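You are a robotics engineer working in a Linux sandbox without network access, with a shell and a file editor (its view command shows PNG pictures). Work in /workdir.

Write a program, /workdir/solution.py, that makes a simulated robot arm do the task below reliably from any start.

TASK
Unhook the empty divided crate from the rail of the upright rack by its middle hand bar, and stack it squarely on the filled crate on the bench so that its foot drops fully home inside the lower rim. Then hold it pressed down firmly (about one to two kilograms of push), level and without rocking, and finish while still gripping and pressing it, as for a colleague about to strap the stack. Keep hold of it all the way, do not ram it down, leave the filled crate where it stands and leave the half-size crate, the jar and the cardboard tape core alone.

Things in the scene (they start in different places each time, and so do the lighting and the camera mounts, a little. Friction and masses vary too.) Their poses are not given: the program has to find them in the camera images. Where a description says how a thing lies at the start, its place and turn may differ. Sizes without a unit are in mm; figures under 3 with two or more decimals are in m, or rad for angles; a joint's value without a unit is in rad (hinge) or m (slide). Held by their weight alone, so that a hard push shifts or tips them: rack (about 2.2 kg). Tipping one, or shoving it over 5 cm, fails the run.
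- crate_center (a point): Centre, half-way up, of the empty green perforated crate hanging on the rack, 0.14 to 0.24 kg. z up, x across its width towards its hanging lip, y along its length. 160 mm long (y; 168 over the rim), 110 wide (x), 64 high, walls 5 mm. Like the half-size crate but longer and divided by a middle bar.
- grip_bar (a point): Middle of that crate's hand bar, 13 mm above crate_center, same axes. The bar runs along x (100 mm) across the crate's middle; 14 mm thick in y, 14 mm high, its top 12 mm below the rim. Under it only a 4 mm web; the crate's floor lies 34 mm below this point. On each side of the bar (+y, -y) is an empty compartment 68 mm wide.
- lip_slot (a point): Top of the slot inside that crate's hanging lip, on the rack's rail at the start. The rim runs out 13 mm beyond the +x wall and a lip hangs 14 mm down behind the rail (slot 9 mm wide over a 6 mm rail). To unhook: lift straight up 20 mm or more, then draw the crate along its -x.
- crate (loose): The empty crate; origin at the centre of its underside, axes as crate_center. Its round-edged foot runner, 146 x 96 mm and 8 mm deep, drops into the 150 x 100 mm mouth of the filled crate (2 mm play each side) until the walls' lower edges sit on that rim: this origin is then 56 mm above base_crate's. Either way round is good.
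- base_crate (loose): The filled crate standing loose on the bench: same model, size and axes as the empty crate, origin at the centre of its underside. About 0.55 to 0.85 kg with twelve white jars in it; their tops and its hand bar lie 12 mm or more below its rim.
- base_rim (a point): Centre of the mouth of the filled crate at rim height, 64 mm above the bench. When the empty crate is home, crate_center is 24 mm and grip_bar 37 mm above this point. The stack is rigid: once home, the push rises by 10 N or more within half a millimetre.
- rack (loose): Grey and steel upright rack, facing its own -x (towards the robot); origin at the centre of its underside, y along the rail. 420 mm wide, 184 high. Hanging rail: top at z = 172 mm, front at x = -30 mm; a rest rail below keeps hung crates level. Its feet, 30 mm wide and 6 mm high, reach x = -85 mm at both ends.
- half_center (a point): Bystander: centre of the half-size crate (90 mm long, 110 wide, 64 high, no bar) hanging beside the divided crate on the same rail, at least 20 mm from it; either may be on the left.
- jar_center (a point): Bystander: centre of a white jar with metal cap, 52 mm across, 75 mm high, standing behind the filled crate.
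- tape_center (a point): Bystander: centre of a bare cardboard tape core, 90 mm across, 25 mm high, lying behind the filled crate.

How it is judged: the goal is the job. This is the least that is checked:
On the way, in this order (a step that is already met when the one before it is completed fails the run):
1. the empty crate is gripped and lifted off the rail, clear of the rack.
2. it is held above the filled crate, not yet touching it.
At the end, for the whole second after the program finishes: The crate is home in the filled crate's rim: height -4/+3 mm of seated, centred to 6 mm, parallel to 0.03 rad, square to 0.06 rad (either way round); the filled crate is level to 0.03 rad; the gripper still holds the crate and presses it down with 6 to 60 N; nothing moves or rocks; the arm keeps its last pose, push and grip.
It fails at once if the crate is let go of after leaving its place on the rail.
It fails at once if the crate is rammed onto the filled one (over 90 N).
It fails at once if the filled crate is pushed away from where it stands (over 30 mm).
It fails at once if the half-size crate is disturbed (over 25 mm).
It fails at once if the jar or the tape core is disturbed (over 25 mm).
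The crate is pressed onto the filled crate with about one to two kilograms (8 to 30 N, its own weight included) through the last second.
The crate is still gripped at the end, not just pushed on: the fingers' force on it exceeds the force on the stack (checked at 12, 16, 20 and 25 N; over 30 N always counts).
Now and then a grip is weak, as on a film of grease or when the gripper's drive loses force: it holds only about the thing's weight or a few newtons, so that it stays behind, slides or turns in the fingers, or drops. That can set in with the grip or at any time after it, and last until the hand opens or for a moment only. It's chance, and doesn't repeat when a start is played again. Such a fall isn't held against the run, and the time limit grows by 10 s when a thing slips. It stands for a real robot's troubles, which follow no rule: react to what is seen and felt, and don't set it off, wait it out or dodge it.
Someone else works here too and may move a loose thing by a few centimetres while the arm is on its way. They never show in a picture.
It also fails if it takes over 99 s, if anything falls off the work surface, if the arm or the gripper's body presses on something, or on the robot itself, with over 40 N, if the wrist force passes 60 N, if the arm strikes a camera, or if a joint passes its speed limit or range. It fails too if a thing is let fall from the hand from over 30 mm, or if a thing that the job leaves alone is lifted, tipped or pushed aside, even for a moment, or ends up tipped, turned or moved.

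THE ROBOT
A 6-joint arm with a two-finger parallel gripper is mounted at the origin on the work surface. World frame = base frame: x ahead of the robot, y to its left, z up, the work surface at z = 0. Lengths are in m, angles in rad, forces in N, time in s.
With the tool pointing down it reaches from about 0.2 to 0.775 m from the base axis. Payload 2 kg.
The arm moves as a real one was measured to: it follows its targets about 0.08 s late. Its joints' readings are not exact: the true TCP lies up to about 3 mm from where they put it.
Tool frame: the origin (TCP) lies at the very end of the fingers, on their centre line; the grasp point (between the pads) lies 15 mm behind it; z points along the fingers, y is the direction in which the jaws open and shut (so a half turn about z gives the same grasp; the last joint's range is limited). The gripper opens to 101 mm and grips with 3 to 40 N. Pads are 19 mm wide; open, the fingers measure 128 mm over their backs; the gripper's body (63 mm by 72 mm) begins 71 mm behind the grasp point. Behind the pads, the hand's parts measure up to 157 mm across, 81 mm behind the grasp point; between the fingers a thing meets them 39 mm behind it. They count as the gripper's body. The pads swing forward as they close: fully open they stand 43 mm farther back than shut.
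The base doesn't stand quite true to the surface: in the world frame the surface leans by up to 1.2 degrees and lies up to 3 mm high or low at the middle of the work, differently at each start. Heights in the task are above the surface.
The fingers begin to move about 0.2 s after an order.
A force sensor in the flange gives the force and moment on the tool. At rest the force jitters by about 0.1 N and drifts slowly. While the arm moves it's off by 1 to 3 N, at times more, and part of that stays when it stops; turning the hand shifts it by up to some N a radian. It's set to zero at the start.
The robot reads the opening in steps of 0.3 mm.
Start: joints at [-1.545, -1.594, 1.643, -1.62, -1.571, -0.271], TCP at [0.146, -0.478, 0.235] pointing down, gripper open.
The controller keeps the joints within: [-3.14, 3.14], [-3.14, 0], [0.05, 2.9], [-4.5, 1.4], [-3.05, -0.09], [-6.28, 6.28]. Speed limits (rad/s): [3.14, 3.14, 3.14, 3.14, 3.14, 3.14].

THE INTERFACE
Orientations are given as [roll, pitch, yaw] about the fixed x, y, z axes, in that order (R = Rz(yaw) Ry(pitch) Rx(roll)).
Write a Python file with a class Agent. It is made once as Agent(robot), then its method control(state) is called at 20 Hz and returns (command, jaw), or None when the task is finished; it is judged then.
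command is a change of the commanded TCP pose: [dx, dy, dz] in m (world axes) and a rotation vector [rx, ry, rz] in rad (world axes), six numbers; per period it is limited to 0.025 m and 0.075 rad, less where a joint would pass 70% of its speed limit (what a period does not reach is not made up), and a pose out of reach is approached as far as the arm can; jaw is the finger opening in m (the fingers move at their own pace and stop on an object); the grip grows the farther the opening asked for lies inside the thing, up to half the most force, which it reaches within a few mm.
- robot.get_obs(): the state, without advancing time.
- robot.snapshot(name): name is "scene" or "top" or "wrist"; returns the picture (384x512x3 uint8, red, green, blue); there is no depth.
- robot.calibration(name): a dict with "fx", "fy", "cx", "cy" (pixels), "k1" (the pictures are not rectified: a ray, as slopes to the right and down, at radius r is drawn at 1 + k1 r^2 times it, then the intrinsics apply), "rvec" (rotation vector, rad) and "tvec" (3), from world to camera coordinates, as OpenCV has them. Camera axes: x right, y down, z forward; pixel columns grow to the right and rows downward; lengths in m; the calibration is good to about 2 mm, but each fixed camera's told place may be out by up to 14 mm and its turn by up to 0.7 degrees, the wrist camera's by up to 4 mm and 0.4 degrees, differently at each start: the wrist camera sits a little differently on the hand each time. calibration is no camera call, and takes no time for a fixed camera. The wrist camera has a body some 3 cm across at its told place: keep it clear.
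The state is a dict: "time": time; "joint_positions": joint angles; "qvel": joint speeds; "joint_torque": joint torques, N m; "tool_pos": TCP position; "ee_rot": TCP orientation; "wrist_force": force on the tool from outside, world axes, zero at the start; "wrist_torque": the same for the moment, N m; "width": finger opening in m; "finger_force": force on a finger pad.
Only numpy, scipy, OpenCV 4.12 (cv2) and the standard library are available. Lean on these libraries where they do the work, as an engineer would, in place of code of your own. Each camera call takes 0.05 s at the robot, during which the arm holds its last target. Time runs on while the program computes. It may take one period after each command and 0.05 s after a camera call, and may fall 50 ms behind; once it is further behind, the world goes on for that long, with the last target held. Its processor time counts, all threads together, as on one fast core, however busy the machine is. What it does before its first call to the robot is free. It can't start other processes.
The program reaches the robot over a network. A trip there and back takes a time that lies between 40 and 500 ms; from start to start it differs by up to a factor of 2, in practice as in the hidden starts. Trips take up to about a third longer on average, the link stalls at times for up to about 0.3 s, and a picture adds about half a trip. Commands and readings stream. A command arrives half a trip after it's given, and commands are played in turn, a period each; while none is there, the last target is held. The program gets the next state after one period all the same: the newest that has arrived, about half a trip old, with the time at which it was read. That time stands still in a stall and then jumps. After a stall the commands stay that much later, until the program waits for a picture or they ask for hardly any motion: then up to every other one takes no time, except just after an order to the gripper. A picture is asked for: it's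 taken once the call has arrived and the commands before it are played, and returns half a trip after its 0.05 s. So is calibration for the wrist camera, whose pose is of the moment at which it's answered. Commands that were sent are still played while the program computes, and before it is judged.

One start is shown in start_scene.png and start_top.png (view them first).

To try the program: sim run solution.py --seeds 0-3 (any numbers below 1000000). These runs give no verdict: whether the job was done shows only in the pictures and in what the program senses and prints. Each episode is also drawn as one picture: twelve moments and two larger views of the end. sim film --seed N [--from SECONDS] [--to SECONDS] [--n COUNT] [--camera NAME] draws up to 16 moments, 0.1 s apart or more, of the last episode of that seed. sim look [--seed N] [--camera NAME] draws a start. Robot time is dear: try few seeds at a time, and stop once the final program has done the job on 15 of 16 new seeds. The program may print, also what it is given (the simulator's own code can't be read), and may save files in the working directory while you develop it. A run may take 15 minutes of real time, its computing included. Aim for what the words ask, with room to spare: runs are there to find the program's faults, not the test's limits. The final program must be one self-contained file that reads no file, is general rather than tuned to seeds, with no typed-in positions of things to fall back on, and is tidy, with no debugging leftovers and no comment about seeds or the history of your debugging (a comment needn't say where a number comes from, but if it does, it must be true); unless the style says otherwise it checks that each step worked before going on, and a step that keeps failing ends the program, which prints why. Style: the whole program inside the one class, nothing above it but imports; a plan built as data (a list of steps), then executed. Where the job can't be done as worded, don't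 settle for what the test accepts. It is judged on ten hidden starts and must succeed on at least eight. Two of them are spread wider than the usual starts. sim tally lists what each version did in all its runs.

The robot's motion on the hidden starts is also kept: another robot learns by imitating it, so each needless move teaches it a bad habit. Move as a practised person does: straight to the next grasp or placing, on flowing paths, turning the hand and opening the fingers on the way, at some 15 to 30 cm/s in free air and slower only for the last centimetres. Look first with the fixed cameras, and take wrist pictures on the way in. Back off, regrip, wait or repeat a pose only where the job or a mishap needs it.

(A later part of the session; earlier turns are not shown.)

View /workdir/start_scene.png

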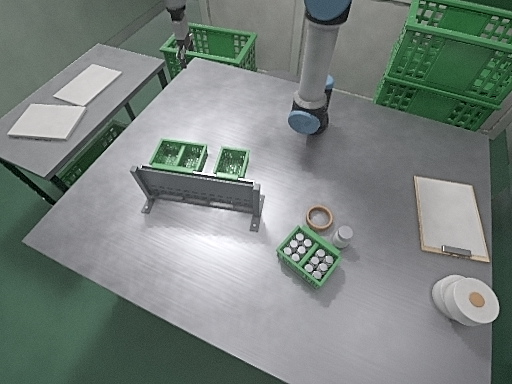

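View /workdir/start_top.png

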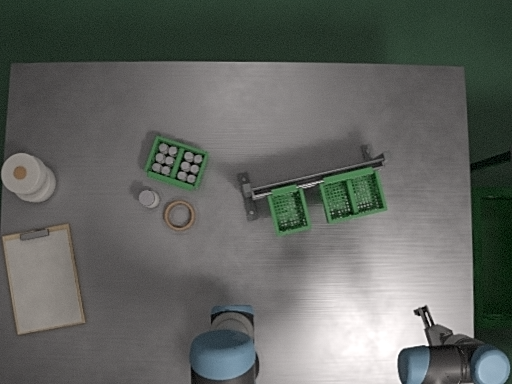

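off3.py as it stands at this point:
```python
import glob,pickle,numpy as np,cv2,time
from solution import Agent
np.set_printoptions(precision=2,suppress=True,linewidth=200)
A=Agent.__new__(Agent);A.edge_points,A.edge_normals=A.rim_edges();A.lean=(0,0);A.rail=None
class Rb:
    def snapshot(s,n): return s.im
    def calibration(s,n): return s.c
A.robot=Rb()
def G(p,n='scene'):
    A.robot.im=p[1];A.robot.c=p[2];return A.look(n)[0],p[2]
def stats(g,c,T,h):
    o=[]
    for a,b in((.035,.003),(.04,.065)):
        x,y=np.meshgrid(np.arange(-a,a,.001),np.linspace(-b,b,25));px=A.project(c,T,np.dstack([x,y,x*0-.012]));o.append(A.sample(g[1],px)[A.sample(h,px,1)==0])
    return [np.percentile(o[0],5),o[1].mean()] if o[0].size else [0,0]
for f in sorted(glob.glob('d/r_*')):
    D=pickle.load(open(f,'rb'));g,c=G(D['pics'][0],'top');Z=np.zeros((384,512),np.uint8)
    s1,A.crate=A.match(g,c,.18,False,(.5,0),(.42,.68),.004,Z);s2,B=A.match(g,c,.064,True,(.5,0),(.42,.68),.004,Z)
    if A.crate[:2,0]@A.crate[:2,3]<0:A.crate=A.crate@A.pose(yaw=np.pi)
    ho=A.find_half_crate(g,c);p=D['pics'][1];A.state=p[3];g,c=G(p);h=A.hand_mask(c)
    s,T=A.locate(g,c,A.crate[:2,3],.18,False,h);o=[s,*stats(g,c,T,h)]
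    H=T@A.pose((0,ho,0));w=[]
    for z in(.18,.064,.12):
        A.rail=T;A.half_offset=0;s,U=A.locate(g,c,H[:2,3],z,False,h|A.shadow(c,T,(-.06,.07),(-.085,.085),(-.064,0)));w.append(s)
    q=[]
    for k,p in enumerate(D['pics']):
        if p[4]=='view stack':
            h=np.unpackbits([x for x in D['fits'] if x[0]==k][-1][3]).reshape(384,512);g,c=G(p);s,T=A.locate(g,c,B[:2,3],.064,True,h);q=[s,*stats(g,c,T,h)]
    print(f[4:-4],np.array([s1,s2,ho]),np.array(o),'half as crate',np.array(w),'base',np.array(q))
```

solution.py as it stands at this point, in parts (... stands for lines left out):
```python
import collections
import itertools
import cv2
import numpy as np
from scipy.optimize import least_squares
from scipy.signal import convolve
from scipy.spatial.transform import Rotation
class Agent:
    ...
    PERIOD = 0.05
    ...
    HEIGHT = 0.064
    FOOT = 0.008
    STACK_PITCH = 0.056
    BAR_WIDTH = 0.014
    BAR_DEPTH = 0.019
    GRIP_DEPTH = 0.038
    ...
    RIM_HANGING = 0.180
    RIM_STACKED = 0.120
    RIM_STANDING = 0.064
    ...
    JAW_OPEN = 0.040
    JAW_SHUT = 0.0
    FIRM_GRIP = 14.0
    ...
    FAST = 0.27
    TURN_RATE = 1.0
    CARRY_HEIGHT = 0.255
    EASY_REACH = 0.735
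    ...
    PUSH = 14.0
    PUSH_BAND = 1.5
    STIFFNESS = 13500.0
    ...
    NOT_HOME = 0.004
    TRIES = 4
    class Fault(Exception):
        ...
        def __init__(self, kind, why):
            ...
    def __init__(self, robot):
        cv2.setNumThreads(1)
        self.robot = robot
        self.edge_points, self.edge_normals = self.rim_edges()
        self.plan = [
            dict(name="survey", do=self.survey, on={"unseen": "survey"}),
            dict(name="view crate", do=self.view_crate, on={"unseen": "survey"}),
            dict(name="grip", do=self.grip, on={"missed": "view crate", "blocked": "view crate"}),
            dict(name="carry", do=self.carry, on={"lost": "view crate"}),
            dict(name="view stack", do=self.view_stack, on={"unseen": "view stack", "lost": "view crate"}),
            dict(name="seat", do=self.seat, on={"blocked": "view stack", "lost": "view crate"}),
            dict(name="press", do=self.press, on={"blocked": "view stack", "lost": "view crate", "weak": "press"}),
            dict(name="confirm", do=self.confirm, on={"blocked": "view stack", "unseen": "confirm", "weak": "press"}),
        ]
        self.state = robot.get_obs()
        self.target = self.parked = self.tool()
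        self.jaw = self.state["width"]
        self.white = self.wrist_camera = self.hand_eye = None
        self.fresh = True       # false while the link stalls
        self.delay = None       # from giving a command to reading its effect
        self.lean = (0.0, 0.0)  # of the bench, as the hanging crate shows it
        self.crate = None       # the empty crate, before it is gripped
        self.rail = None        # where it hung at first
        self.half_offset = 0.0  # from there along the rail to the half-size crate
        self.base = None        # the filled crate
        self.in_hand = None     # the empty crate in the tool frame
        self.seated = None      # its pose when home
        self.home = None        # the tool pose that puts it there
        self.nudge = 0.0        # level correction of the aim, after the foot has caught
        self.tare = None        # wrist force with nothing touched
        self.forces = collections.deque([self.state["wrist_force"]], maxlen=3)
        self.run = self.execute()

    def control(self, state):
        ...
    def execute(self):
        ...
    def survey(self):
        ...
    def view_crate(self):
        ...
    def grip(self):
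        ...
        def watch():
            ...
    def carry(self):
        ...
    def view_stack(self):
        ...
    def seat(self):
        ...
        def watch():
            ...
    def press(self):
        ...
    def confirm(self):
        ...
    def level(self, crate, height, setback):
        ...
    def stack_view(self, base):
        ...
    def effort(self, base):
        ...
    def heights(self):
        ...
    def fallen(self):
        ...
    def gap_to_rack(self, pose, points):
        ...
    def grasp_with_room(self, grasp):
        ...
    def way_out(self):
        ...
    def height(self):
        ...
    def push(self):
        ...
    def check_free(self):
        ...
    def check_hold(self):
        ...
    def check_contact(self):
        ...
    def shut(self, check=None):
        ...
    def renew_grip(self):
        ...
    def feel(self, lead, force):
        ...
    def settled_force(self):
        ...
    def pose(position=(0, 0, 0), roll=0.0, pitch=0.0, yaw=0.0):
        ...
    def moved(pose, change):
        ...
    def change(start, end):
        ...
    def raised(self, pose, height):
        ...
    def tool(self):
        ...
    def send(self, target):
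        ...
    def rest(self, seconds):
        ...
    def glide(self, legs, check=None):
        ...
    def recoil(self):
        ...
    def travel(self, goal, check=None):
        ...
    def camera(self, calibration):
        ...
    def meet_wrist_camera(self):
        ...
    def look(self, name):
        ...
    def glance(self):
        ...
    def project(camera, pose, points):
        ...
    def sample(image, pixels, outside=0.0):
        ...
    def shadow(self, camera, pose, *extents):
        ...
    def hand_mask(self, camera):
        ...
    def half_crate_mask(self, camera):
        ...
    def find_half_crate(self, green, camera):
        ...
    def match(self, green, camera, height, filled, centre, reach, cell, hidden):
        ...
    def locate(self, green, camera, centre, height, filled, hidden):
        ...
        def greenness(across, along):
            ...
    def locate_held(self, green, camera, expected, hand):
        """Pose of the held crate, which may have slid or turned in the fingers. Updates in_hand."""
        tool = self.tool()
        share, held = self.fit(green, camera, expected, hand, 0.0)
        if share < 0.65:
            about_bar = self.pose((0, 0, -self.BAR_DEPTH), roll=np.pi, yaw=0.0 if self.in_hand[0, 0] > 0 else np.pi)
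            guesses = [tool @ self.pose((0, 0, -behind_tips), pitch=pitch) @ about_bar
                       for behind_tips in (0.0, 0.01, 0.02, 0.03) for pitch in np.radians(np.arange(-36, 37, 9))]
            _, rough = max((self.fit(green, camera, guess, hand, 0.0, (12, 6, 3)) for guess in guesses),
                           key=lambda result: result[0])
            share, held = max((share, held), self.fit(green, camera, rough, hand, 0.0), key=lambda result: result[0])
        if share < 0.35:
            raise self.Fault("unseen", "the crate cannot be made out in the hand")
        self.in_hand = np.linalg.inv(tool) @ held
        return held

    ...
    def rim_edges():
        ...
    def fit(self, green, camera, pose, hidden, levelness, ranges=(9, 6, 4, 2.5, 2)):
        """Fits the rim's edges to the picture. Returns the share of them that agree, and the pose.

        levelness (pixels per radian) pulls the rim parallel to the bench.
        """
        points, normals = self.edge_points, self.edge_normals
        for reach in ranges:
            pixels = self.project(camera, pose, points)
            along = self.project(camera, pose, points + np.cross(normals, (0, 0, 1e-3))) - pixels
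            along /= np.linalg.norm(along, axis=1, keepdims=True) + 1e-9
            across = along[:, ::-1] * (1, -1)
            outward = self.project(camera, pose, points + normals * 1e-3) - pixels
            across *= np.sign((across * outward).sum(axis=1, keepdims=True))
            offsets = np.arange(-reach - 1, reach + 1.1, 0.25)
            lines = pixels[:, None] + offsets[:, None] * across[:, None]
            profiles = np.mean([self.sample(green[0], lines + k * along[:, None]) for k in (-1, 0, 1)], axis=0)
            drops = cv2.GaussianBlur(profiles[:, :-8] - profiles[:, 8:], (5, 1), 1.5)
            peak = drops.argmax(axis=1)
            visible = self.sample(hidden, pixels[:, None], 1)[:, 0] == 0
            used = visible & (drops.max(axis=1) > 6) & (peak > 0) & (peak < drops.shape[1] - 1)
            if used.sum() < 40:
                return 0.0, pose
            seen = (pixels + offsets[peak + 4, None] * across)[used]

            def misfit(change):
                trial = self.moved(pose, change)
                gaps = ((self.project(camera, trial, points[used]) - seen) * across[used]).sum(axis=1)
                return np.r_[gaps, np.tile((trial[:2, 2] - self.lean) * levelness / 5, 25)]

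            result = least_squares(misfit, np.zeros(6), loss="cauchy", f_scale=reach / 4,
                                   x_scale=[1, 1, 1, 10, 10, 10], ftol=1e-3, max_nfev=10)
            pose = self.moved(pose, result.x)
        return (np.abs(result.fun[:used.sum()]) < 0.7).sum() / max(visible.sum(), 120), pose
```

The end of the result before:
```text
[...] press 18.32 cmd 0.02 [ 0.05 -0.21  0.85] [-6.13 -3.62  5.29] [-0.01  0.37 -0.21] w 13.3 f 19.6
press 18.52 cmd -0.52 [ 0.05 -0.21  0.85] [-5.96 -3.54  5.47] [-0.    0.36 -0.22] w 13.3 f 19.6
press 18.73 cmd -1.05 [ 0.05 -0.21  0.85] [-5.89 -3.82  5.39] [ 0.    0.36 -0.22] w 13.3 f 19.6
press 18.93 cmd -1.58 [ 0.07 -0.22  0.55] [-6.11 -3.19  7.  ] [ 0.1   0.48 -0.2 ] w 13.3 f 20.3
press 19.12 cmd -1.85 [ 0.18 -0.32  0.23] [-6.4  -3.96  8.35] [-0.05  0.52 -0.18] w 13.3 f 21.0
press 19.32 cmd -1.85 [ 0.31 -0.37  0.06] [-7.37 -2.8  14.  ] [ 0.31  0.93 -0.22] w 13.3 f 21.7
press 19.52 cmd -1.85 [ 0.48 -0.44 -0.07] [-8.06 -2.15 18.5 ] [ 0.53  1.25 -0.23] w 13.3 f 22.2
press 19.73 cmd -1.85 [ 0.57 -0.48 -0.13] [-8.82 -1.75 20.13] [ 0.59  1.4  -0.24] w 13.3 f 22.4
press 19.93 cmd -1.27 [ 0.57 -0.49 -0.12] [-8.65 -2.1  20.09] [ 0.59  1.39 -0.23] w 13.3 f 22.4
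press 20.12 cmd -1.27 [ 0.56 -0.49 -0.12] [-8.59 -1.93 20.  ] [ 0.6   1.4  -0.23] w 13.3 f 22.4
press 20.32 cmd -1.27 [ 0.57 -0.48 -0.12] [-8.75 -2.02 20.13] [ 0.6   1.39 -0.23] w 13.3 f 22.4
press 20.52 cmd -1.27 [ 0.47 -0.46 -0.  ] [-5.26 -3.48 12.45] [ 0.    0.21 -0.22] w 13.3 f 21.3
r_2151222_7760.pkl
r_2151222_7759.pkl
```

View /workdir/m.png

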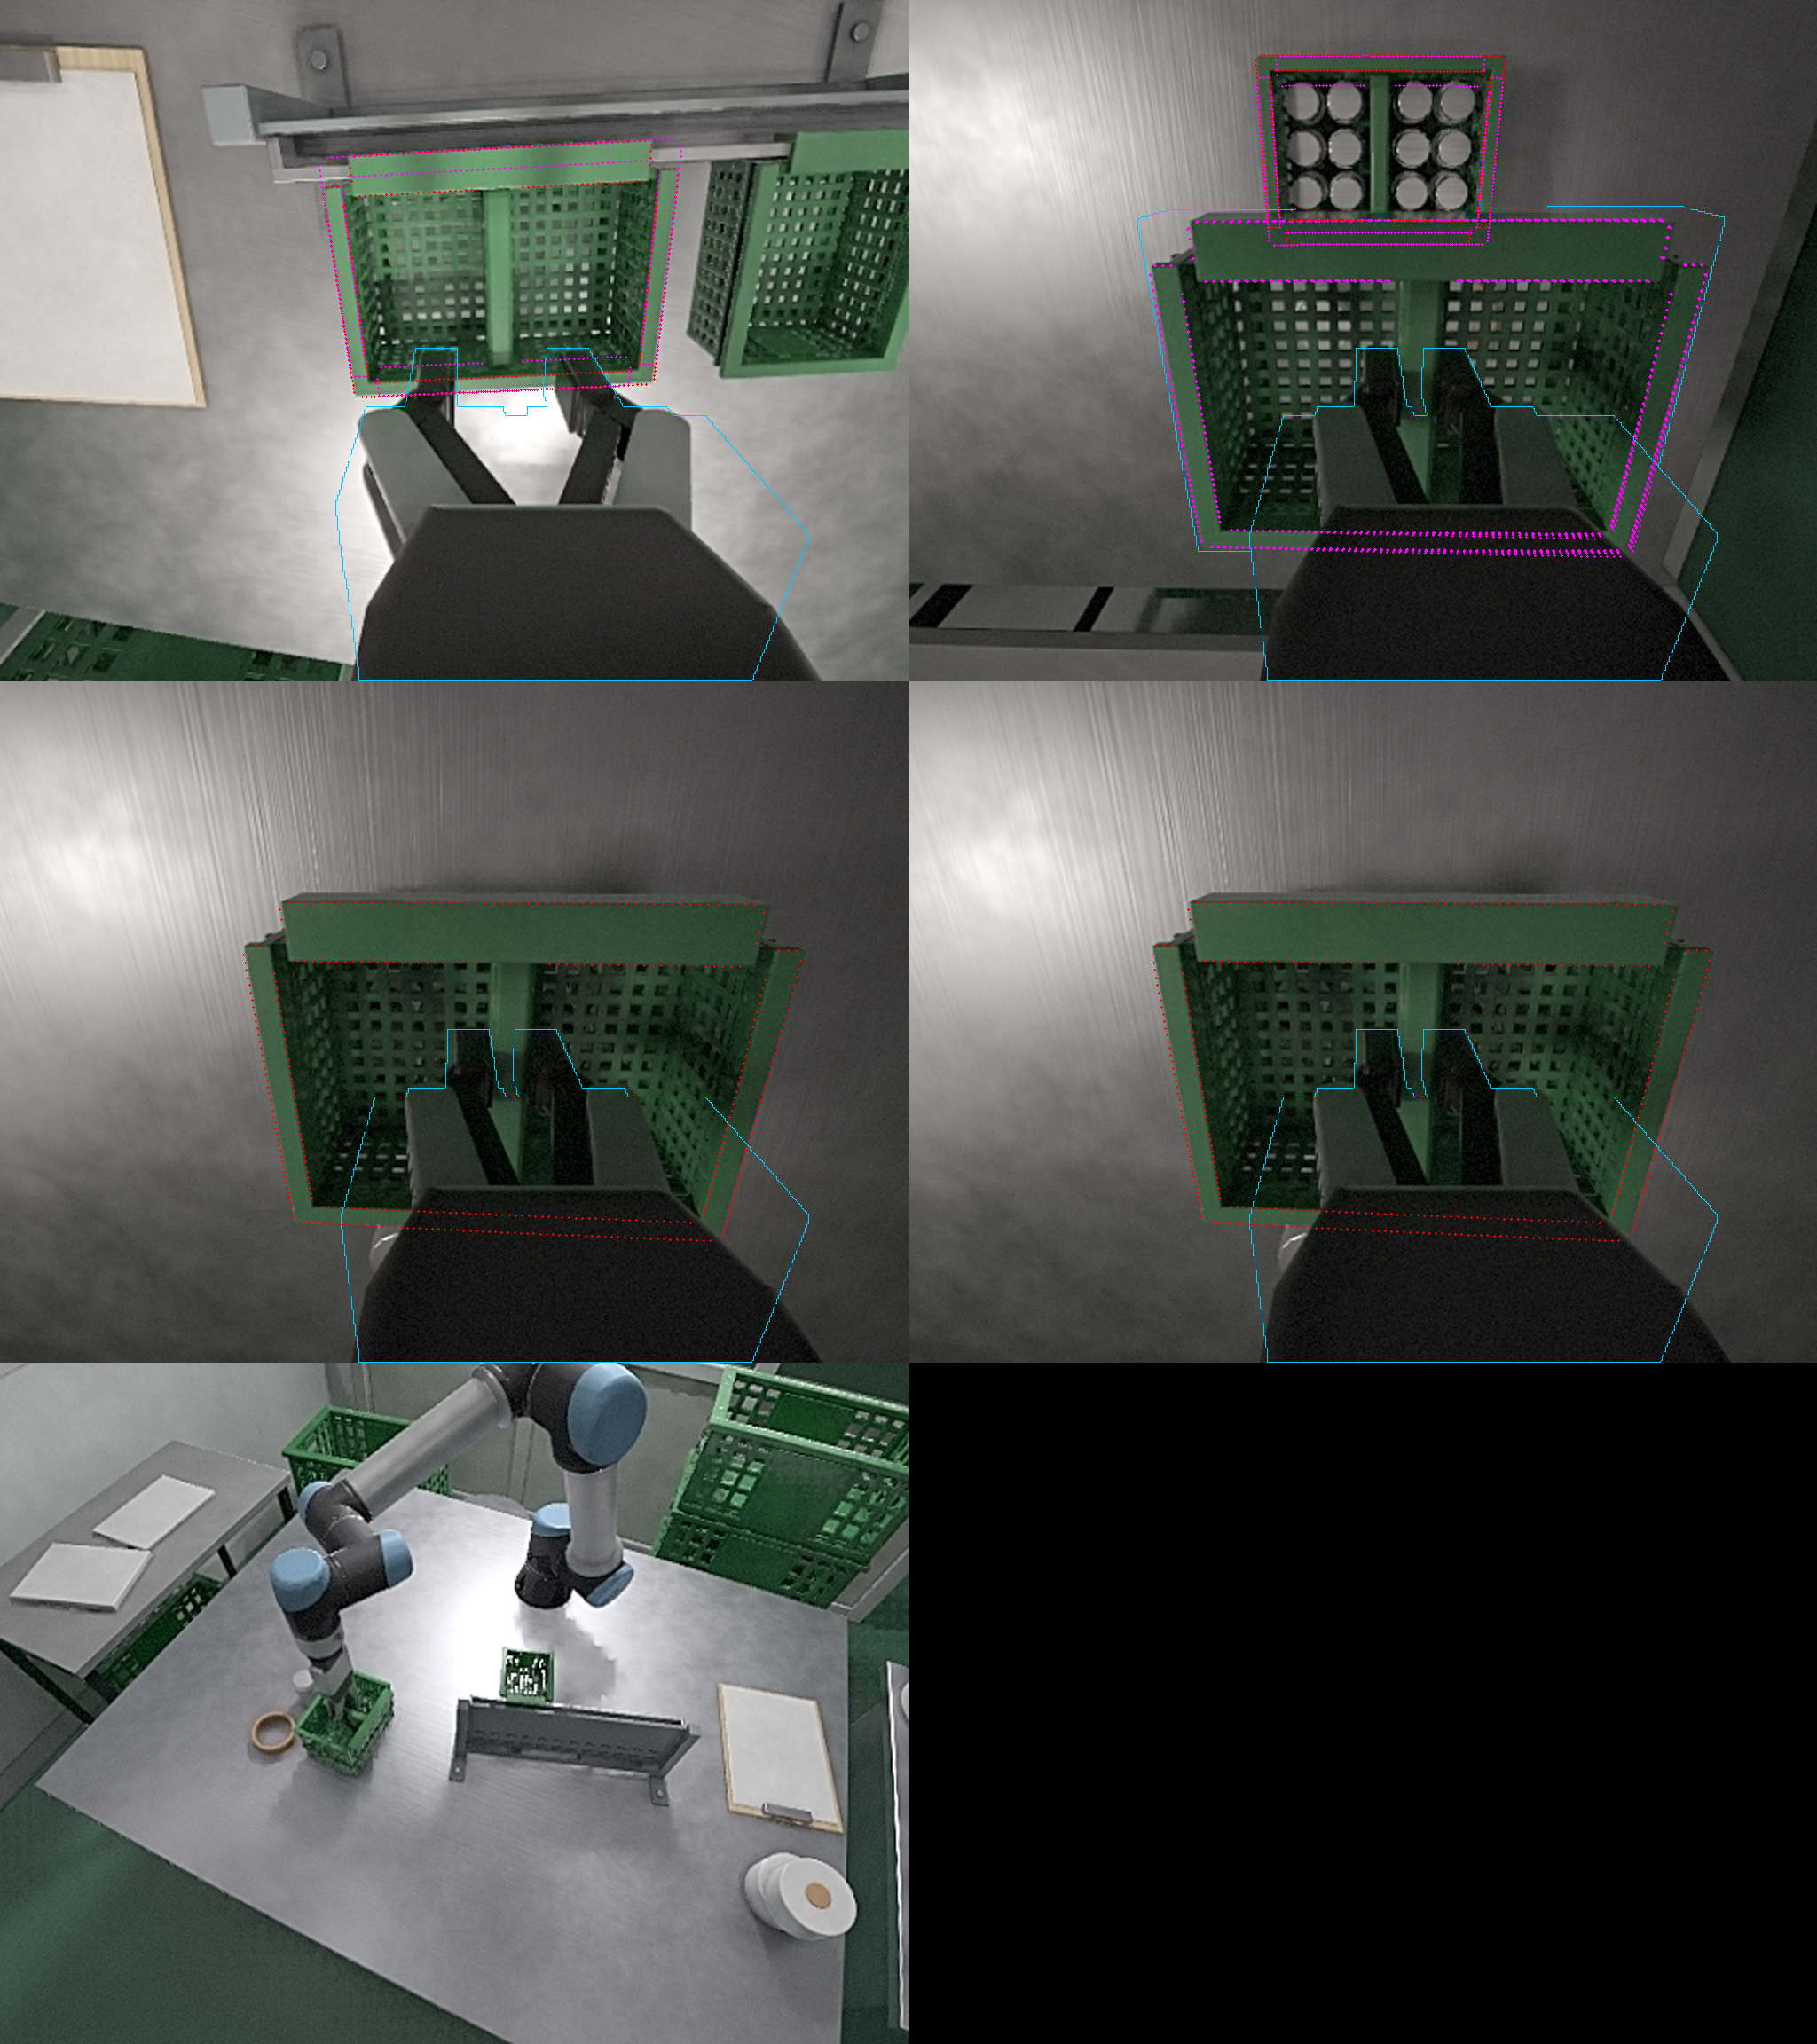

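```bash
cd /workdir; cat > off4.py <<'E'
import glob,pickle,numpy as np,cv2
from scipy.spatial.transform import Rotation as R
np.set_printoptions(precision=2,suppress=True,linewidth=220,floatmode='fixed',sign='+')
src=open('solution.py').read()
def mk(th,span=8):
    ns={};exec(src.replace("drops.max(axis=1) > 6","drops.max(axis=1) > "+th),ns);A=ns['Agent'].__new__(ns['Agent']);A.edge_points,A.edge_normals=A.rim_edges();A.lean=(0,0);return A
def G(im,w,g,lum):
    p=(im.astype(np.float32)/w/128)**g*128;return ((p@np.float32([-.5,1+lum,-.5])).astype(np.float32),None)
Ds=[D for D in(pickle.load(open(f,'rb')) for f in sorted(glob.glob('d/r_*'))) if D['home'] is not None]
for th,g,lum in[('6',1.4,0),('3',1.4,0),('0.15*np.median(profiles.max(axis=1))',1.4,0),('0.15*np.median(profiles.max(axis=1))',1.2,0),('0.15*np.median(profiles.max(axis=1))',1.4,.15),('0.1*np.median(profiles.max(axis=1))',1.4,0)]:
    A=mk(th);O=[]
    for D in Ds:
        k=[i for i,p in enumerate(D['pics']) if p[4]=='view stack'][0];q=[q for q in D['fits'] if q[0]==k][0];p=D['pics'][k];A.state=p[3]
        if q[1]<.5:continue
        s,T=A.fit(G(p[1],D['white'],g,lum),p[2],q[4],A.hand_mask(p[2]),0.);H=np.linalg.inv(A.tool())@T;O.append([s,np.degrees(H[2,1]),np.degrees(H[2,0])])
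    O=np.array(O);print(th,g,lum,'min share',O[:,0].min().round(2),'mean',O.mean(0),'sd',O.std(0),'last',O[-1]);print('   ',O[:,1])
E
python3 off4.py
```

```text
6 1.4 0 min share 0.59 mean [+0.81 +0.61 +0.29] sd [+0.07 +0.51 +0.43] last [+0.59 +1.93 +0.72]
    [-0.02 +0.94 +0.86 +0.62 +0.53 +0.63 +1.33 -0.03 +0.83 -0.21 +0.70 +0.15 +0.47 +0.25 -0.30 +0.65 +1.21 +0.22 +0.78 +0.97 +0.89 +0.60 +1.93]
3 1.4 0 min share 0.68 mean [+0.83 +0.57 +0.23] sd [+0.07 +0.40 +0.42] last [+0.68 +0.98 -0.04]
    [-0.06 +0.95 +0.80 +0.61 +0.55 +0.76 +1.32 -0.03 +0.80 -0.19 +0.76 +0.16 +0.51 +0.26 -0.01 +0.65 +1.19 +0.25 +0.65 +0.96 +0.81 +0.41 +0.98]
0.15*np.median(profiles.max(axis=1)) 1.4 0 min share 0.66 mean [+0.78 +0.60 +0.29] sd [+0.06 +0.48 +0.46] last [+0.67 +1.02 -0.03]
    [+0.05 +0.95 +0.86 +0.61 +0.54 +0.61 +1.61 -0.09 +0.90 -0.22 +0.77 +0.22 +0.47 +0.22 -0.29 +0.65 +1.47 +0.21 +0.76 +0.95 +0.91 +0.57 +1.02]
0.15*np.median(profiles.max(axis=1)) 1.2 0 min share 0.63 mean [+0.75 +0.47 +0.25] sd [+0.06 +0.43 +0.29] last [+0.63 +0.97 +0.07]
    [+0.73 +0.98 +0.43 +0.48 +0.67 -0.56 +0.95 +0.05 +0.63 -0.21 +0.81 +0.48 +0.58 -0.01 -0.35 +0.86 +0.67 -0.01 +0.55 +0.86 +0.85 +0.38 +0.97]
0.15*np.median(profiles.max(axis=1)) 1.4 0.15 min share 0.62 mean [+0.70 +0.52 +0.29] sd [+0.06 +0.34 +0.43] last [+0.65 +1.13 -0.01]
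    [+0.21 +0.78 +0.97 +1.06 +0.26 +1.01 +0.78 +0.05 +0.57 +0.39 +0.30 +0.49 +0.38 +0.52 -0.22 +0.20 +0.94 +0.58 +0.25 +0.36 +0.28 +0.66 +1.13]
0.1*np.median(profiles.max(axis=1)) 1.4 0 min share 0.67 mean [+0.82 +0.57 +0.25] sd [+0.07 +0.41 +0.43] last [+0.69 +0.96 -0.06]
    [-0.06 +0.94 +0.85 +0.61 +0.55 +0.76 +1.31 -0.04 +0.85 -0.21 +0.76 +0.18 +0.48 +0.26 -0.06 +0.66 +1.22 +0.26 +0.63 +0.92 +0.82 +0.53 +0.96]
```

```bash
cd /workdir; sed -i 's/drops.max(axis=1) > 6/drops.max(axis=1) > 3/; s/if share < 0.65:/if share < 0.6:/; s/TRIES = 4/TRIES = 5/' solution.py; python3 off3.py | tail -12; sed -n '/def heights/,/def settled_force/p' solution.py; awk 'length>125' solution.py
```

```bash
cd /workdir; sim run solution.py --seeds 200-207 | grep -v -e printed: -e drawn
```

```text
2142426_9961 [1.09 1.04 0.18] [0.73 1.   0.96] half as crate [0.   0.45 0.47] base [0.   0.   0.07]
2142427_9956 [1.02 0.97 0.19] [0.91 1.   0.97] half as crate [0.61 0.42 0.54] base [0.   0.   0.05]
2142599_10589 [ 1.17  1.07 -0.19] [0.85 1.   0.83] half as crate [0.52 0.32 0.36] base [0. 0. 0.]
2142605_10613 [ 1.15  1.08 -0.18] [0.96 1.   0.87] half as crate [0.58 0.37 0.  ] base [0.   0.   0.02]
2142612_10616 [ 1.17  1.04 -0.17] [0.95 1.   0.92] half as crate [0.62 0.   0.  ] base [0.   0.   0.06]
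2142649_10849 [1.1  1.06 0.19] [0.5  0.89 0.75] half as crate [0.36 0.36 0.3 ] base [0.   0.   0.03]
2143900_16330 [1.19 1.04 0.18] [0.   0.79 0.57] half as crate [0. 0. 0.] base [0. 0. 0.]
2144332_17268 [1.09 1.03 0.18] [0.   0.25 0.42] half as crate [0. 0. 0.] base [0. 0. 0.]
2144559_18162 [ 1.13  1.   -0.18] [0.94 1.   0.98] half as crate [0.63 0.34 0.31] base [0. 0. 0.]
2145014_19840 [1.14 0.95 0.19] [0.87 1.   0.87] half as crate [0. 0. 0.] base [0.   0.01 0.07]
2146610_21362 [1.07 1.08 0.19] [0.   0.96 0.62] half as crate [0.59 0.34 0.41] base [0.61 0.4  0.05]
2147080_22260 [1.09 1.04 0.18] [0.75 1.   0.96] half as crate [0.   0.44 0.48] base [0.   0.   0.04]
    def heights(self):
        """Where the empty crate's rim can be: it only leaves the rail once it has been gripped."""
        return (self.RIM_HANGING,) if self.in_hand is None else (self.RIM_HANGING, self.RIM_STANDING, self.RIM_STACKED)

    def fallen(self):
        return self.crate[2, 3] < self.rail[2, 3] - 0.03

    def gap_to_rack(self, pose, points):
        """Least level distance of some points from the rack and the half-size crate on it."""
        view = np.linalg.inv(self.rail) @ pose
        places = (np.asarray(points) @ view[:3, :3].T + view[:3, 3])[:, :2]
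        boxes = [((0.085, self.half_offset / 2), (0.030, 0.27)), ((0.0, self.half_offset), (0.060, 0.055))]
        return min(np.linalg.norm(np.maximum(np.abs(places - centre) - half, 0), axis=1).min() for centre, half in boxes)

    def grasp_with_room(self, grasp):
        """The grasp on a fallen crate, moved along the bar or turned round so that hand and camera miss the rack."""
        outline = [*itertools.product((-0.033, 0, 0.033), (-0.05, 0, 0.05), (-0.1,)), (0.105, -0.019, -0.175)]
        for shift, yaw in itertools.product((0, 0.015, -0.015, 0.028, -0.028), (0, np.pi)):
            candidate = grasp @ self.pose((shift, 0, 0), yaw=yaw)
            if self.gap_to_rack(candidate, outline) > 0.004:
                return candidate
        raise self.Fault("unreachable", "the crate has fallen under the rack, where the hand cannot follow")

    def way_out(self):
        """How far a fallen crate must be drawn back from the rack before it can rise."""
        outline = list(itertools.product(np.linspace(-0.059, 0.068, 4), np.linspace(-0.084, 0.084, 5), (0,)))
        for distance in np.arange(0, 0.2, 0.01):
            if self.gap_to_rack(self.moved(self.crate, np.r_[-distance * self.rail[:3, 0], 0, 0, 0]), outline) > 0.01:
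                break
        return distance

    def height(self):
        """How far the tool is above the pose that seats the crate."""
        return self.state["tool_pos"][2] - self.home[2, 3]

    def push(self):
        """Upward force from whatever is touched, without single jolts."""
        return (np.median(self.forces, axis=0) - self.tare)[2]

    def check_free(self):
        if self.push() > 10:
            raise self.Fault("blocked", "the fingers have met something")

    def check_hold(self):
        if self.state["width"] < self.BAR_WIDTH / 2:
            if np.linalg.norm(self.state["tool_pos"][:2] - self.crate[:2, 3]) > 0.04:
                self.crate = self.tool() @ self.pose((0, 0, -self.GRIP_DEPTH), roll=np.pi)
            raise self.Fault("lost", "the crate has slipped out of the fingers")

    def check_contact(self):
        """The crate is still held, and its foot is not pushing on anything above the seat."""
        self.check_hold()
        limit = 4 if self.height() < self.FOOT + 0.003 else 8
        if self.height() > self.NOT_HOME and self.push() > limit:
            raise self.Fault("blocked", "the foot has met the rim")

    def shut(self, check=None):
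        """Shuts the fingers; returns whether they grip firmly."""
        self.jaw = self.JAW_SHUT
        for _ in range(round((self.delay + 1.2) / self.PERIOD)):
            yield self.send(self.target)
            if check:
                check()
            if self.state["finger_force"] > self.FIRM_GRIP:
                return True
        return False

    def renew_grip(self):
        """Eases the fingers and shuts them again, while their tips keep the crate pinned in the stack."""
        self.jaw = self.state["width"] + 0.005
        yield from self.rest(0.25)
        yield from self.shut()

    def feel(self, lead, force):
        """Creeps down until a force is felt, never more than about `lead` ahead of the readings."""
        while self.push() < force:
            if self.height() < -0.04:
                raise self.Fault("void", "nothing is felt under the crate")
            yield self.send(self.raised(self.target, -lead / self.delay * self.PERIOD * self.fresh))
            self.check_contact()

    def settled_force(self):
Traceback (most recent call last):
  File "/workdir/off3.py", line 28, in <module>
    h=np.unpackbits([x for x in D['fits'] if x[0]==k][-1][3]).reshape(384,512);g,c=G(p);s,T=A.locate(g,c,B[:2,3],.064,True,h);q=[s,*stats(g,c,T,h)]
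                    ~~~~~~~~~~~~~~~~~~~~~~~~~~~~~~~~~^^^^
IndexError: list index out of range
```

```text
seed 200: ran (16.67 s, 0.3 s of it while the program computed)
  peaks (forces smoothed over 0.04 s; joint_speed as a share of its limit): {'wrist_N': 11.09, 'joint_speed': 0.35}
    The crate is home (+1.2 mm, 0.010 rad), pressed with 13.3 N and gripped with 19.3 N a pad.
seed 201: ran (20.47 s, 0.29 s of it while the program computed)
  peaks (forces smoothed over 0.04 s; joint_speed as a share of its limit): {'wrist_N': 14.6, 'joint_speed': 0.26}
    The crate is home (-0.2 mm, 0.013 rad), pressed with 13.9 N and gripped with 19.6 N a pad.
seed 202: ran (19.32 s, 0.31 s of it while the program computed)
  peaks (forces smoothed over 0.04 s; joint_speed as a share of its limit): {'wrist_N': 12.77, 'joint_speed': 0.34}
    The crate is home (+1.2 mm, 0.006 rad), pressed with 14.2 N and gripped with 19.6 N a pad.
seed 203: ran (18.35 s, 0.28 s of it while the program computed)
  peaks (forces smoothed over 0.04 s; joint_speed as a share of its limit): {'wrist_N': 11.17, 'joint_speed': 0.22}
    The crate is home (+1.0 mm, 0.022 rad), pressed with 12.8 N and gripped with 21.0 N a pad.
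seed 204: ran (19.52 s, 0.28 s of it while the program computed)
  peaks (forces smoothed over 0.04 s; joint_speed as a share of its limit): {'wrist_N': 11.65, 'joint_speed': 0.24}
    The crate is home (+0.6 mm, 0.016 rad), pressed with 13.3 N and gripped with 19.8 N a pad.
seed 205: ran (21.54 s, 0.35 s of it while the program computed)
  peaks (forces smoothed over 0.04 s; joint_speed as a share of its limit): {'wrist_N': 13.53, 'joint_speed': 0.24}
    'carry' at 7.8 s: the crate has slipped out of the fingers
    The crate is home (+1.7 mm, 0.005 rad), pressed with 13.9 N and gripped with 20.3 N a pad.
seed 206: ran (20.44 s, 0.29 s of it while the program computed)
  peaks (forces smoothed over 0.04 s; joint_speed as a share of its limit): {'wrist_N': 11.66, 'joint_speed': 0.25}
    The crate is home (+0.2 mm, 0.020 rad), pressed with 12.9 N and gripped with 19.2 N a pad.
seed 207: ran (20.38 s, 0.28 s of it while the program computed)
  peaks (forces smoothed over 0.04 s; joint_speed as a share of its limit): {'wrist_N': 11.56, 'joint_speed': 0.31}
    The crate is home (+0.7 mm, 0.009 rad), pressed with 13.3 N and gripped with 19.6 N a pad.
8 run
```

```bash
cd /workdir; python3 - <<'E' | tail -16
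s=open('off3.py').read().replace("def G(p,n='scene')","def G(p,n='wrist')").replace("    def calibration","    def get_obs(s): return A.state\n    def calibration").replace("A.robot=Rb()","A.robot=Rb();A.wrist_camera={};A.hand_eye=np.eye(4)").replace("if p[4]=='view stack':","if p[4]=='view stack' and any(x[0]==k for x in D['fits']):")
exec(s)
E
```

```bash
cd /workdir; sim run solution.py --seeds 208-215 | grep -v -e printed: -e drawn; python3 - <<'E'
import cv2,glob,numpy as np
O=[]
for s in range(200,216):
    im=cv2.imread(glob.glob(f'pics/film_*_{s}.png')[0]);O.append(np.hstack([im[50:200,30:280],im[500:650,930:1180]]))
cv2.imwrite('m.png',cv2.resize(np.vstack([np.hstack(O[i:i+2]) for i in range(0,16,2)]),None,fx=1.6,fy=1.6,interpolation=cv2.INTER_CUBIC))
E
sim tally | tail -8
```

View /workdir/m.png

```text
2142605_10613 [ 1.15  1.08 -0.18] [0.9  1.   0.95] half as crate [0.57 0.49 0.  ] base [0.76 1.   0.34]
2142612_10616 [ 1.17  1.04 -0.17] [0.91 1.   0.95] half as crate [0.63 0.   0.  ] base [0.87 1.   0.33]
2142649_10849 [1.1  1.06 0.19] [0.98 1.   0.96] half as crate [0.58 0.37 0.37] base [0.94 1.   0.33]
2143900_16330 [1.19 1.04 0.18] [0.92 1.   0.93] half as crate [0. 0. 0.] base [1.   1.   0.24]
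2144332_17268 [1.09 1.03 0.18] [0.98 1.   1.  ] half as crate [0.73 0.41 0.53] base [0.93 1.   0.36]
2144559_18162 [ 1.13  1.   -0.18] [0.92 1.   0.99] half as crate [0.62 0.38 0.29] base [0.88 0.97 0.2 ]
2145014_19840 [1.14 0.95 0.19] [0.94 1.   0.98] half as crate [0.53 0.   0.  ] base [0.91 1.   0.36]
2146610_21362 [1.07 1.08 0.19] [0.91 1.   0.77] half as crate [0.63 0.35 0.  ] base [0.97 1.   0.22]
2147080_22260 [1.09 1.04 0.18] [0.97 1.   1.  ] half as crate [0.7  0.4  0.51] base [0.96 1.   0.35]
2147331_23063 [ 1.19  0.98 -0.19] [0.93 1.   0.95] half as crate [0.53 0.47 0.44] base []
2147896_24227 [ 1.2   1.08 -0.17] [0.9  1.   0.95] half as crate [0. 0. 0.] base [0.79 1.   0.29]
2148173_25099 [1.14 1.09 0.18] [0.98 1.   0.99] half as crate [0.74 0.41 0.5 ] base [0.95 1.   0.3 ]
2148813_26006 [1.14 1.09 0.18] [0.98 1.   0.99] half as crate [0.74 0.4  0.5 ] base [0.93 1.   0.29]
2149502_26918 [1.14 1.09 0.18] [0.98 1.   0.99] half as crate [0.74 0.4  0.5 ] base [0.93 1.   0.29]
2151222_7759 [1.09 1.05 0.2 ] [0.92 1.   0.99] half as crate [0.58 0.41 0.2 ] base [0.94 1.   0.33]
2151222_7760 [ 1.18  1.13 -0.17] [0.9  1.   0.97] half as crate [0.61 0.38 0.  ] base [0.84 1.   0.27]
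```

```text
seed 208: ran (27.32 s, 0.28 s of it while the program computed)
  peaks (forces smoothed over 0.04 s; joint_speed as a share of its limit): {'wrist_N': 28.36, 'joint_speed': 0.36}
    The crate is home (+1.7 mm, 0.013 rad), pressed with 13.4 N and gripped with 26.3 N a pad.
seed 209: ran (20.83 s, 0.28 s of it while the program computed)
  peaks (forces smoothed over 0.04 s; joint_speed as a share of its limit): {'wrist_N': 10.88, 'joint_speed': 0.38}
    The crate is home (-0.5 mm, 0.020 rad), pressed with 12.6 N and gripped with 20.3 N a pad.
seed 210: ran (19.63 s, 0.28 s of it while the program computed)
  peaks (forces smoothed over 0.04 s; joint_speed as a share of its limit): {'wrist_N': 12.66, 'joint_speed': 0.45}
    The crate is home (-2.2 mm, 0.025 rad), pressed with 13.5 N and gripped with 21.0 N a pad.
seed 211: ran (23.76 s, 0.28 s of it while the program computed)
  peaks (forces smoothed over 0.04 s; joint_speed as a share of its limit): {'wrist_N': 21.76, 'joint_speed': 0.37}
    The crate is home (+1.4 mm, 0.014 rad), pressed with 14.6 N and gripped with 22.7 N a pad.
seed 212: ran (20.48 s, 0.38 s of it while the program computed)
  peaks (forces smoothed over 0.04 s; joint_speed as a share of its limit): {'wrist_N': 11.73, 'joint_speed': 0.25}
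    'carry' at 6.3 s: the crate has slipped out of the fingers
    The crate is home (+0.6 mm, 0.023 rad), pressed with 13.1 N and gripped with 19.5 N a pad.
seed 213: ran (18.36 s, 0.28 s of it while the program computed)
  peaks (forces smoothed over 0.04 s; joint_speed as a share of its limit): {'wrist_N': 12.81, 'joint_speed': 0.21}
    The crate is home (+0.9 mm, 0.011 rad), pressed with 14.6 N and gripped with 19.7 N a pad.
seed 214: ran (17.85 s, 0.27 s of it while the program computed)
  peaks (forces smoothed over 0.04 s; joint_speed as a share of its limit): {'wrist_N': 11.93, 'joint_speed': 0.25}
    The crate is home (+1.5 mm, 0.009 rad), pressed with 13.4 N and gripped with 19.4 N a pad.
seed 215: ran (17.79 s, 0.28 s of it while the program computed)
  peaks (forces smoothed over 0.04 s; joint_speed as a share of its limit): {'wrist_N': 12.03, 'joint_speed': 0.45}
    The crate is home (+2.1 mm, 0.011 rad), pressed with 13.6 N and gripped with 19.5 N a pad.
8 run
version 14, dev.py: 1 runs, on seeds 18; peak wrist force 6 N, highest fall 114 mm, largest shift of a thing to be left alone 1 mm
version 15, dev.py: 1 runs, on seeds 19; peak wrist force 11 N, highest fall 0 mm, largest shift of a thing to be left alone 1 mm
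version 16, dev.py: 1 runs, on seeds 21; peak wrist force 12 N, highest fall 0 mm, largest shift of a thing to be left alone 2 mm
version 17, dev.py: 1 runs, on seeds 21; peak wrist force 24 N, highest fall 0 mm, largest shift of a thing to be left alone 5 mm
version 18, dev.py: 1 runs, on seeds 21; peak wrist force 14 N, highest fall 0 mm, largest shift of a thing to be left alone 1 mm
version 19, solution.py: 16 runs, on seeds 100-115; peak wrist force 19 N, highest fall 0 mm, largest shift of a thing to be left alone 2 mm
version 20, dev.py: 2 runs, on seeds 112-113; peak wrist force 20 N, highest fall 0 mm, largest shift of a thing to be left alone 2 mm
version 21, solution.py as it stands: 16 runs, on seeds 200-215; peak wrist force 28 N, highest fall 0 mm, largest shift of a thing to be left alone 2 mm
```

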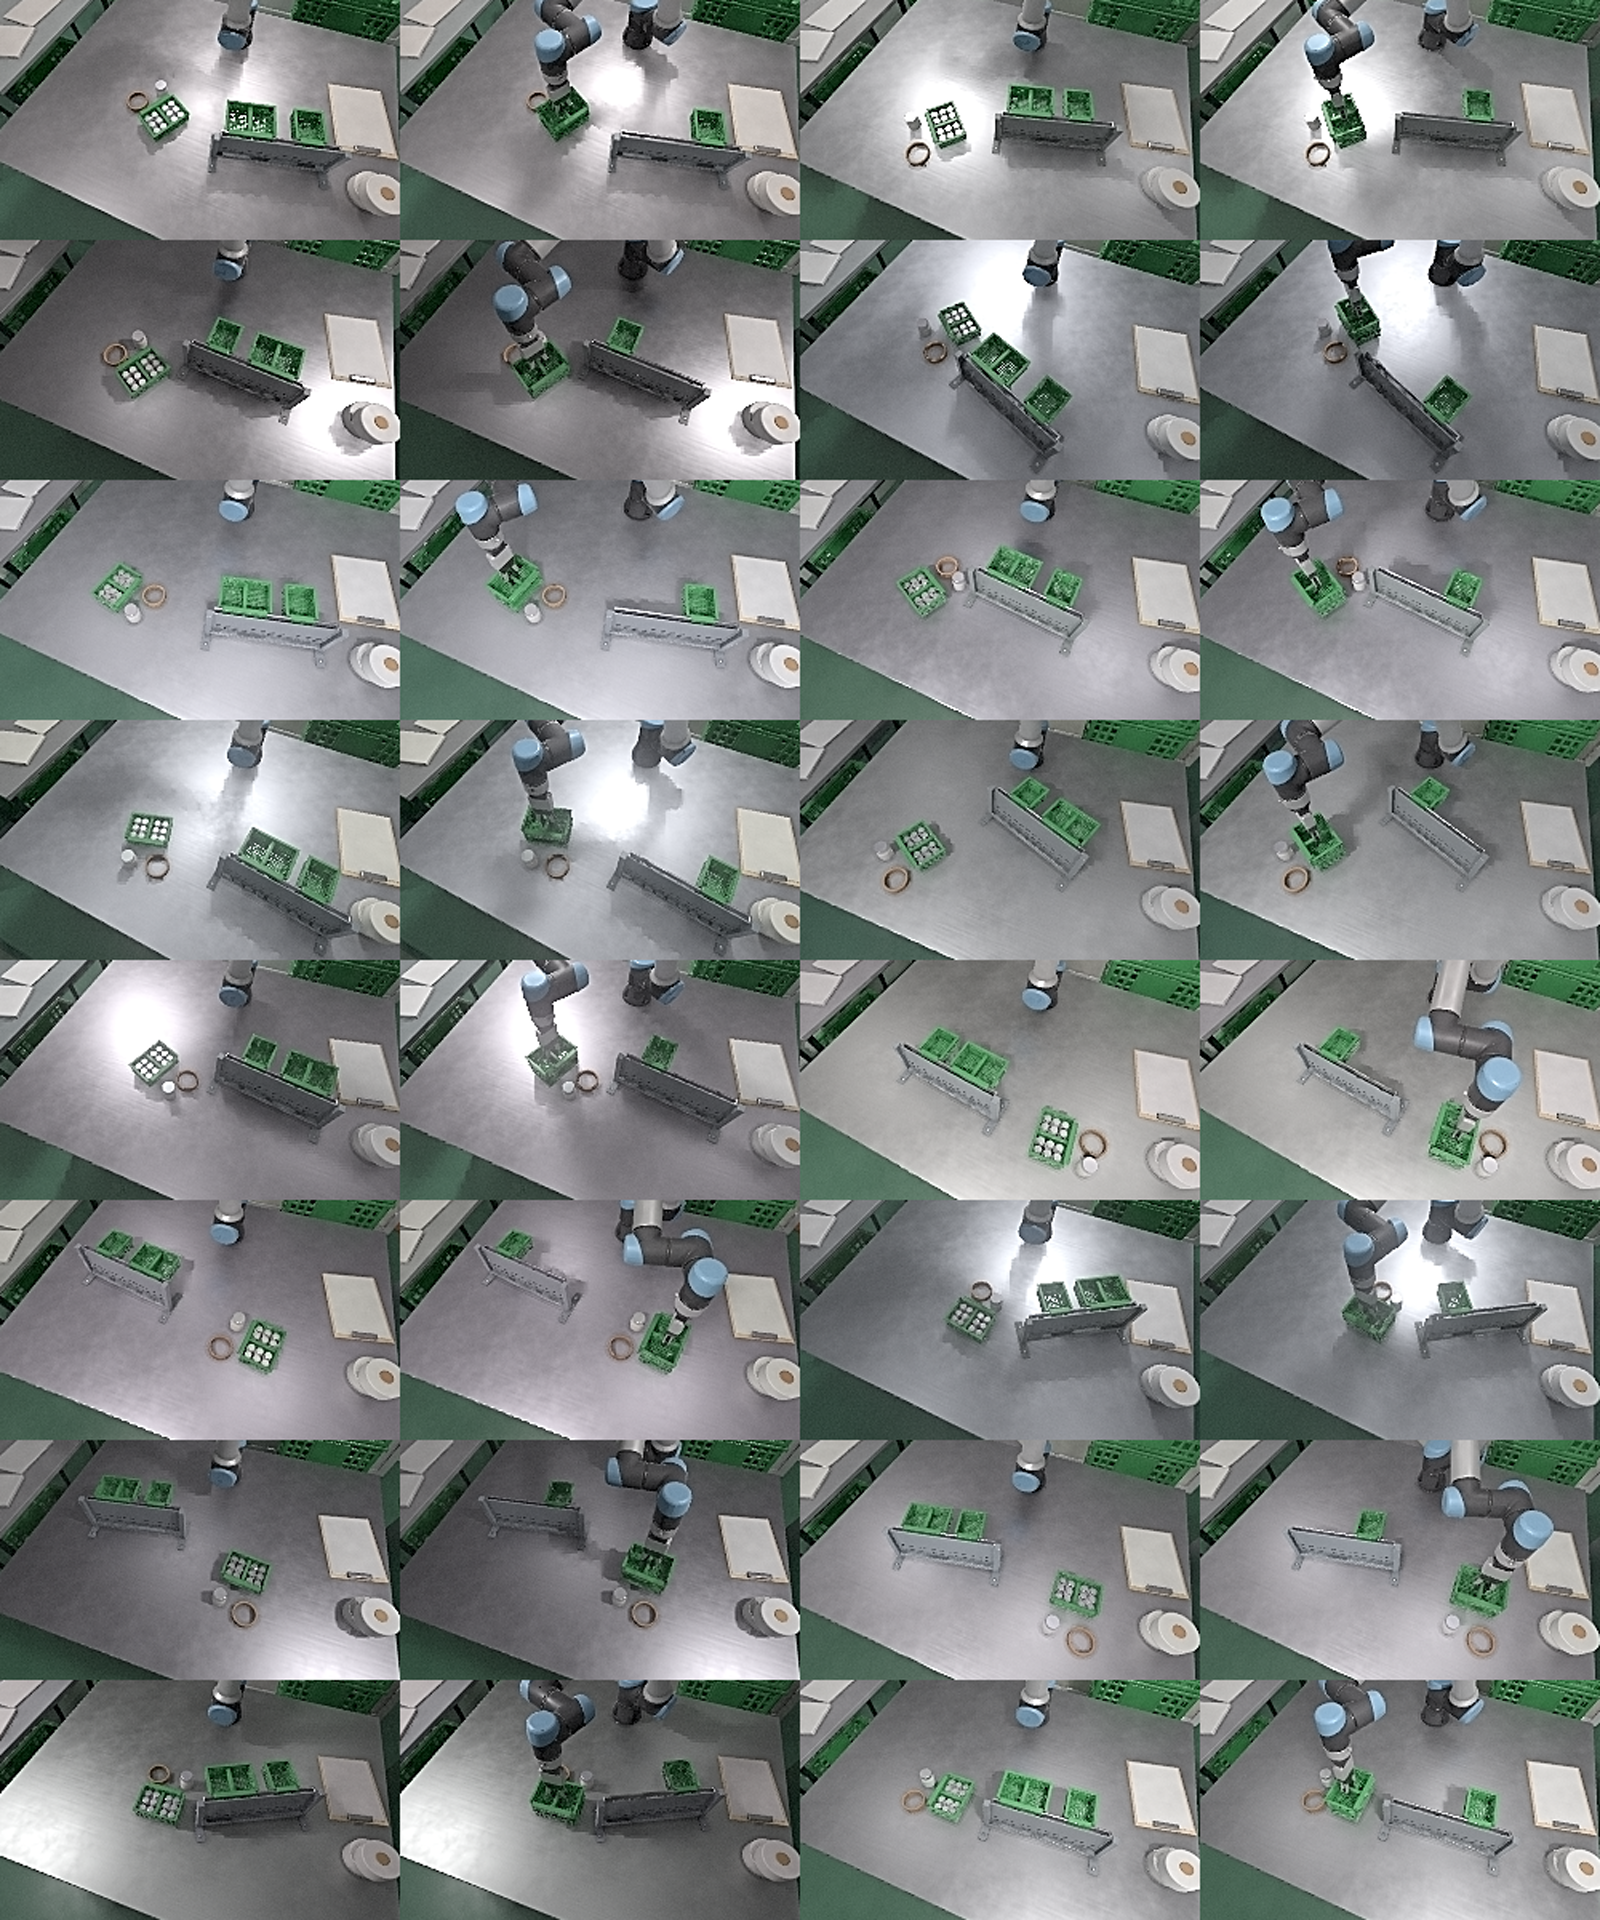

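```bash
cd /workdir; sim film --seed 208 --from 11 --to 27 --n 12 --camera wrist; sim film --seed 211 --from 11 --to 23.5 --n 12 --camera wrist; python3 -c "
import cv2,glob,numpy as np
cv2.imwrite('m.png',np.vstack([cv2.imread(sorted(glob.glob(f'pics/part_*_{s}.png'))[-1]) for s in (208,211)]))"
```

View /workdir/m.png

```text
picture: /workdir/pics/part_1_208.png
picture: /workdir/pics/part_2_211.png
```

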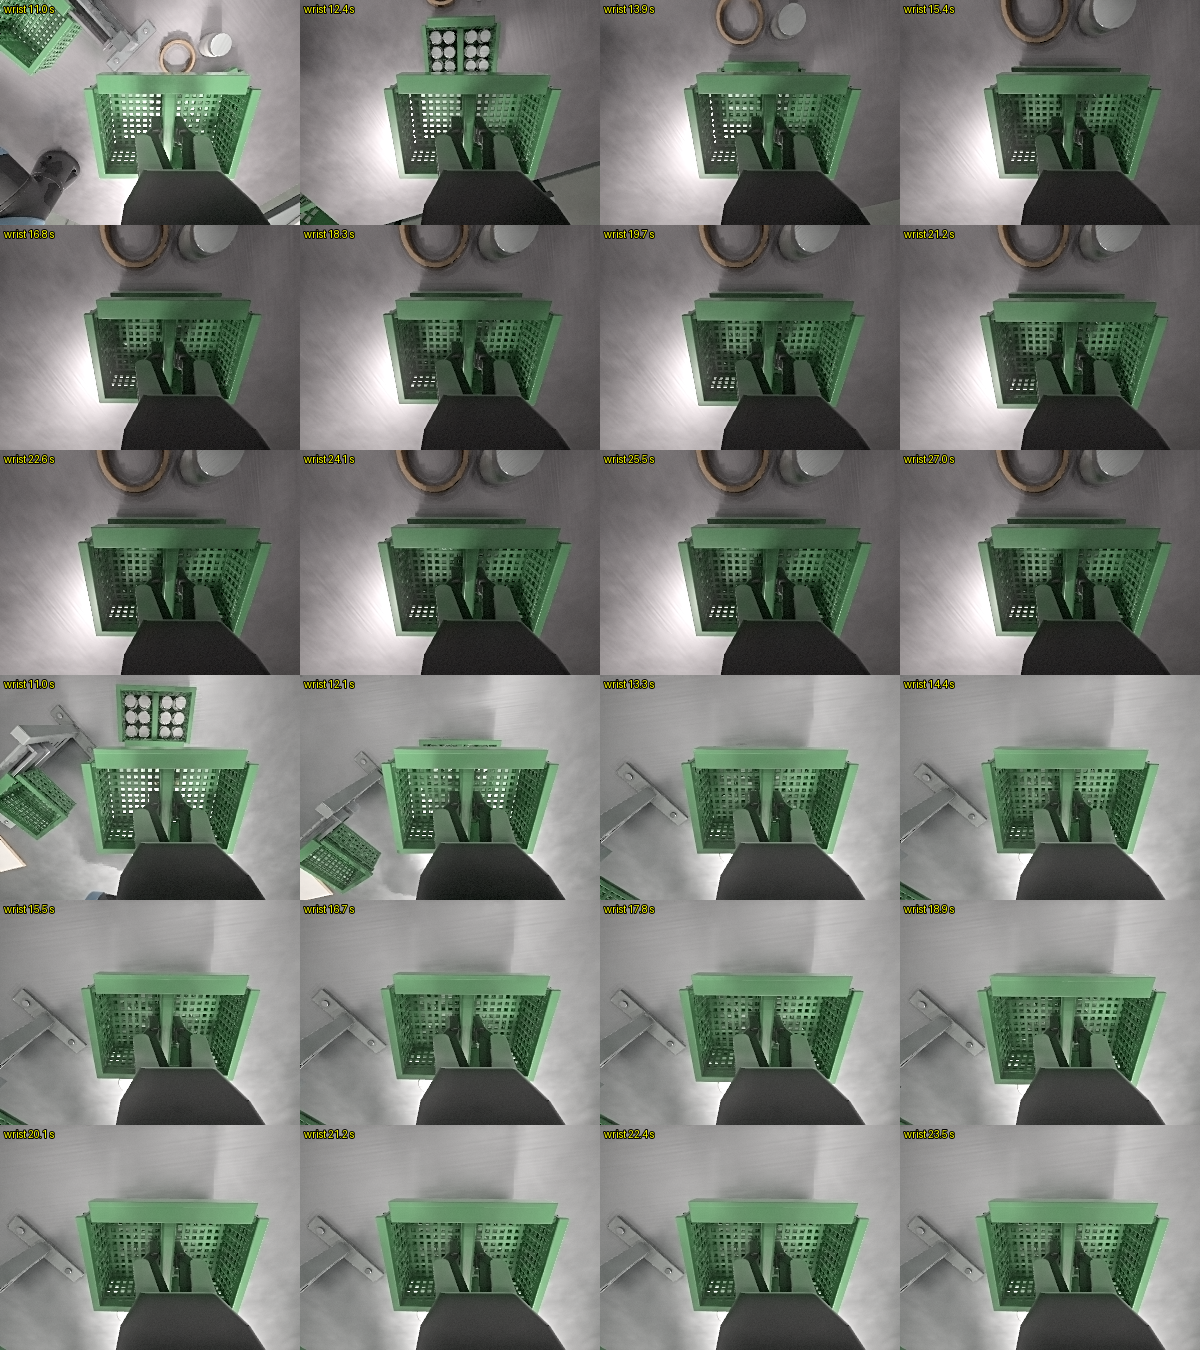

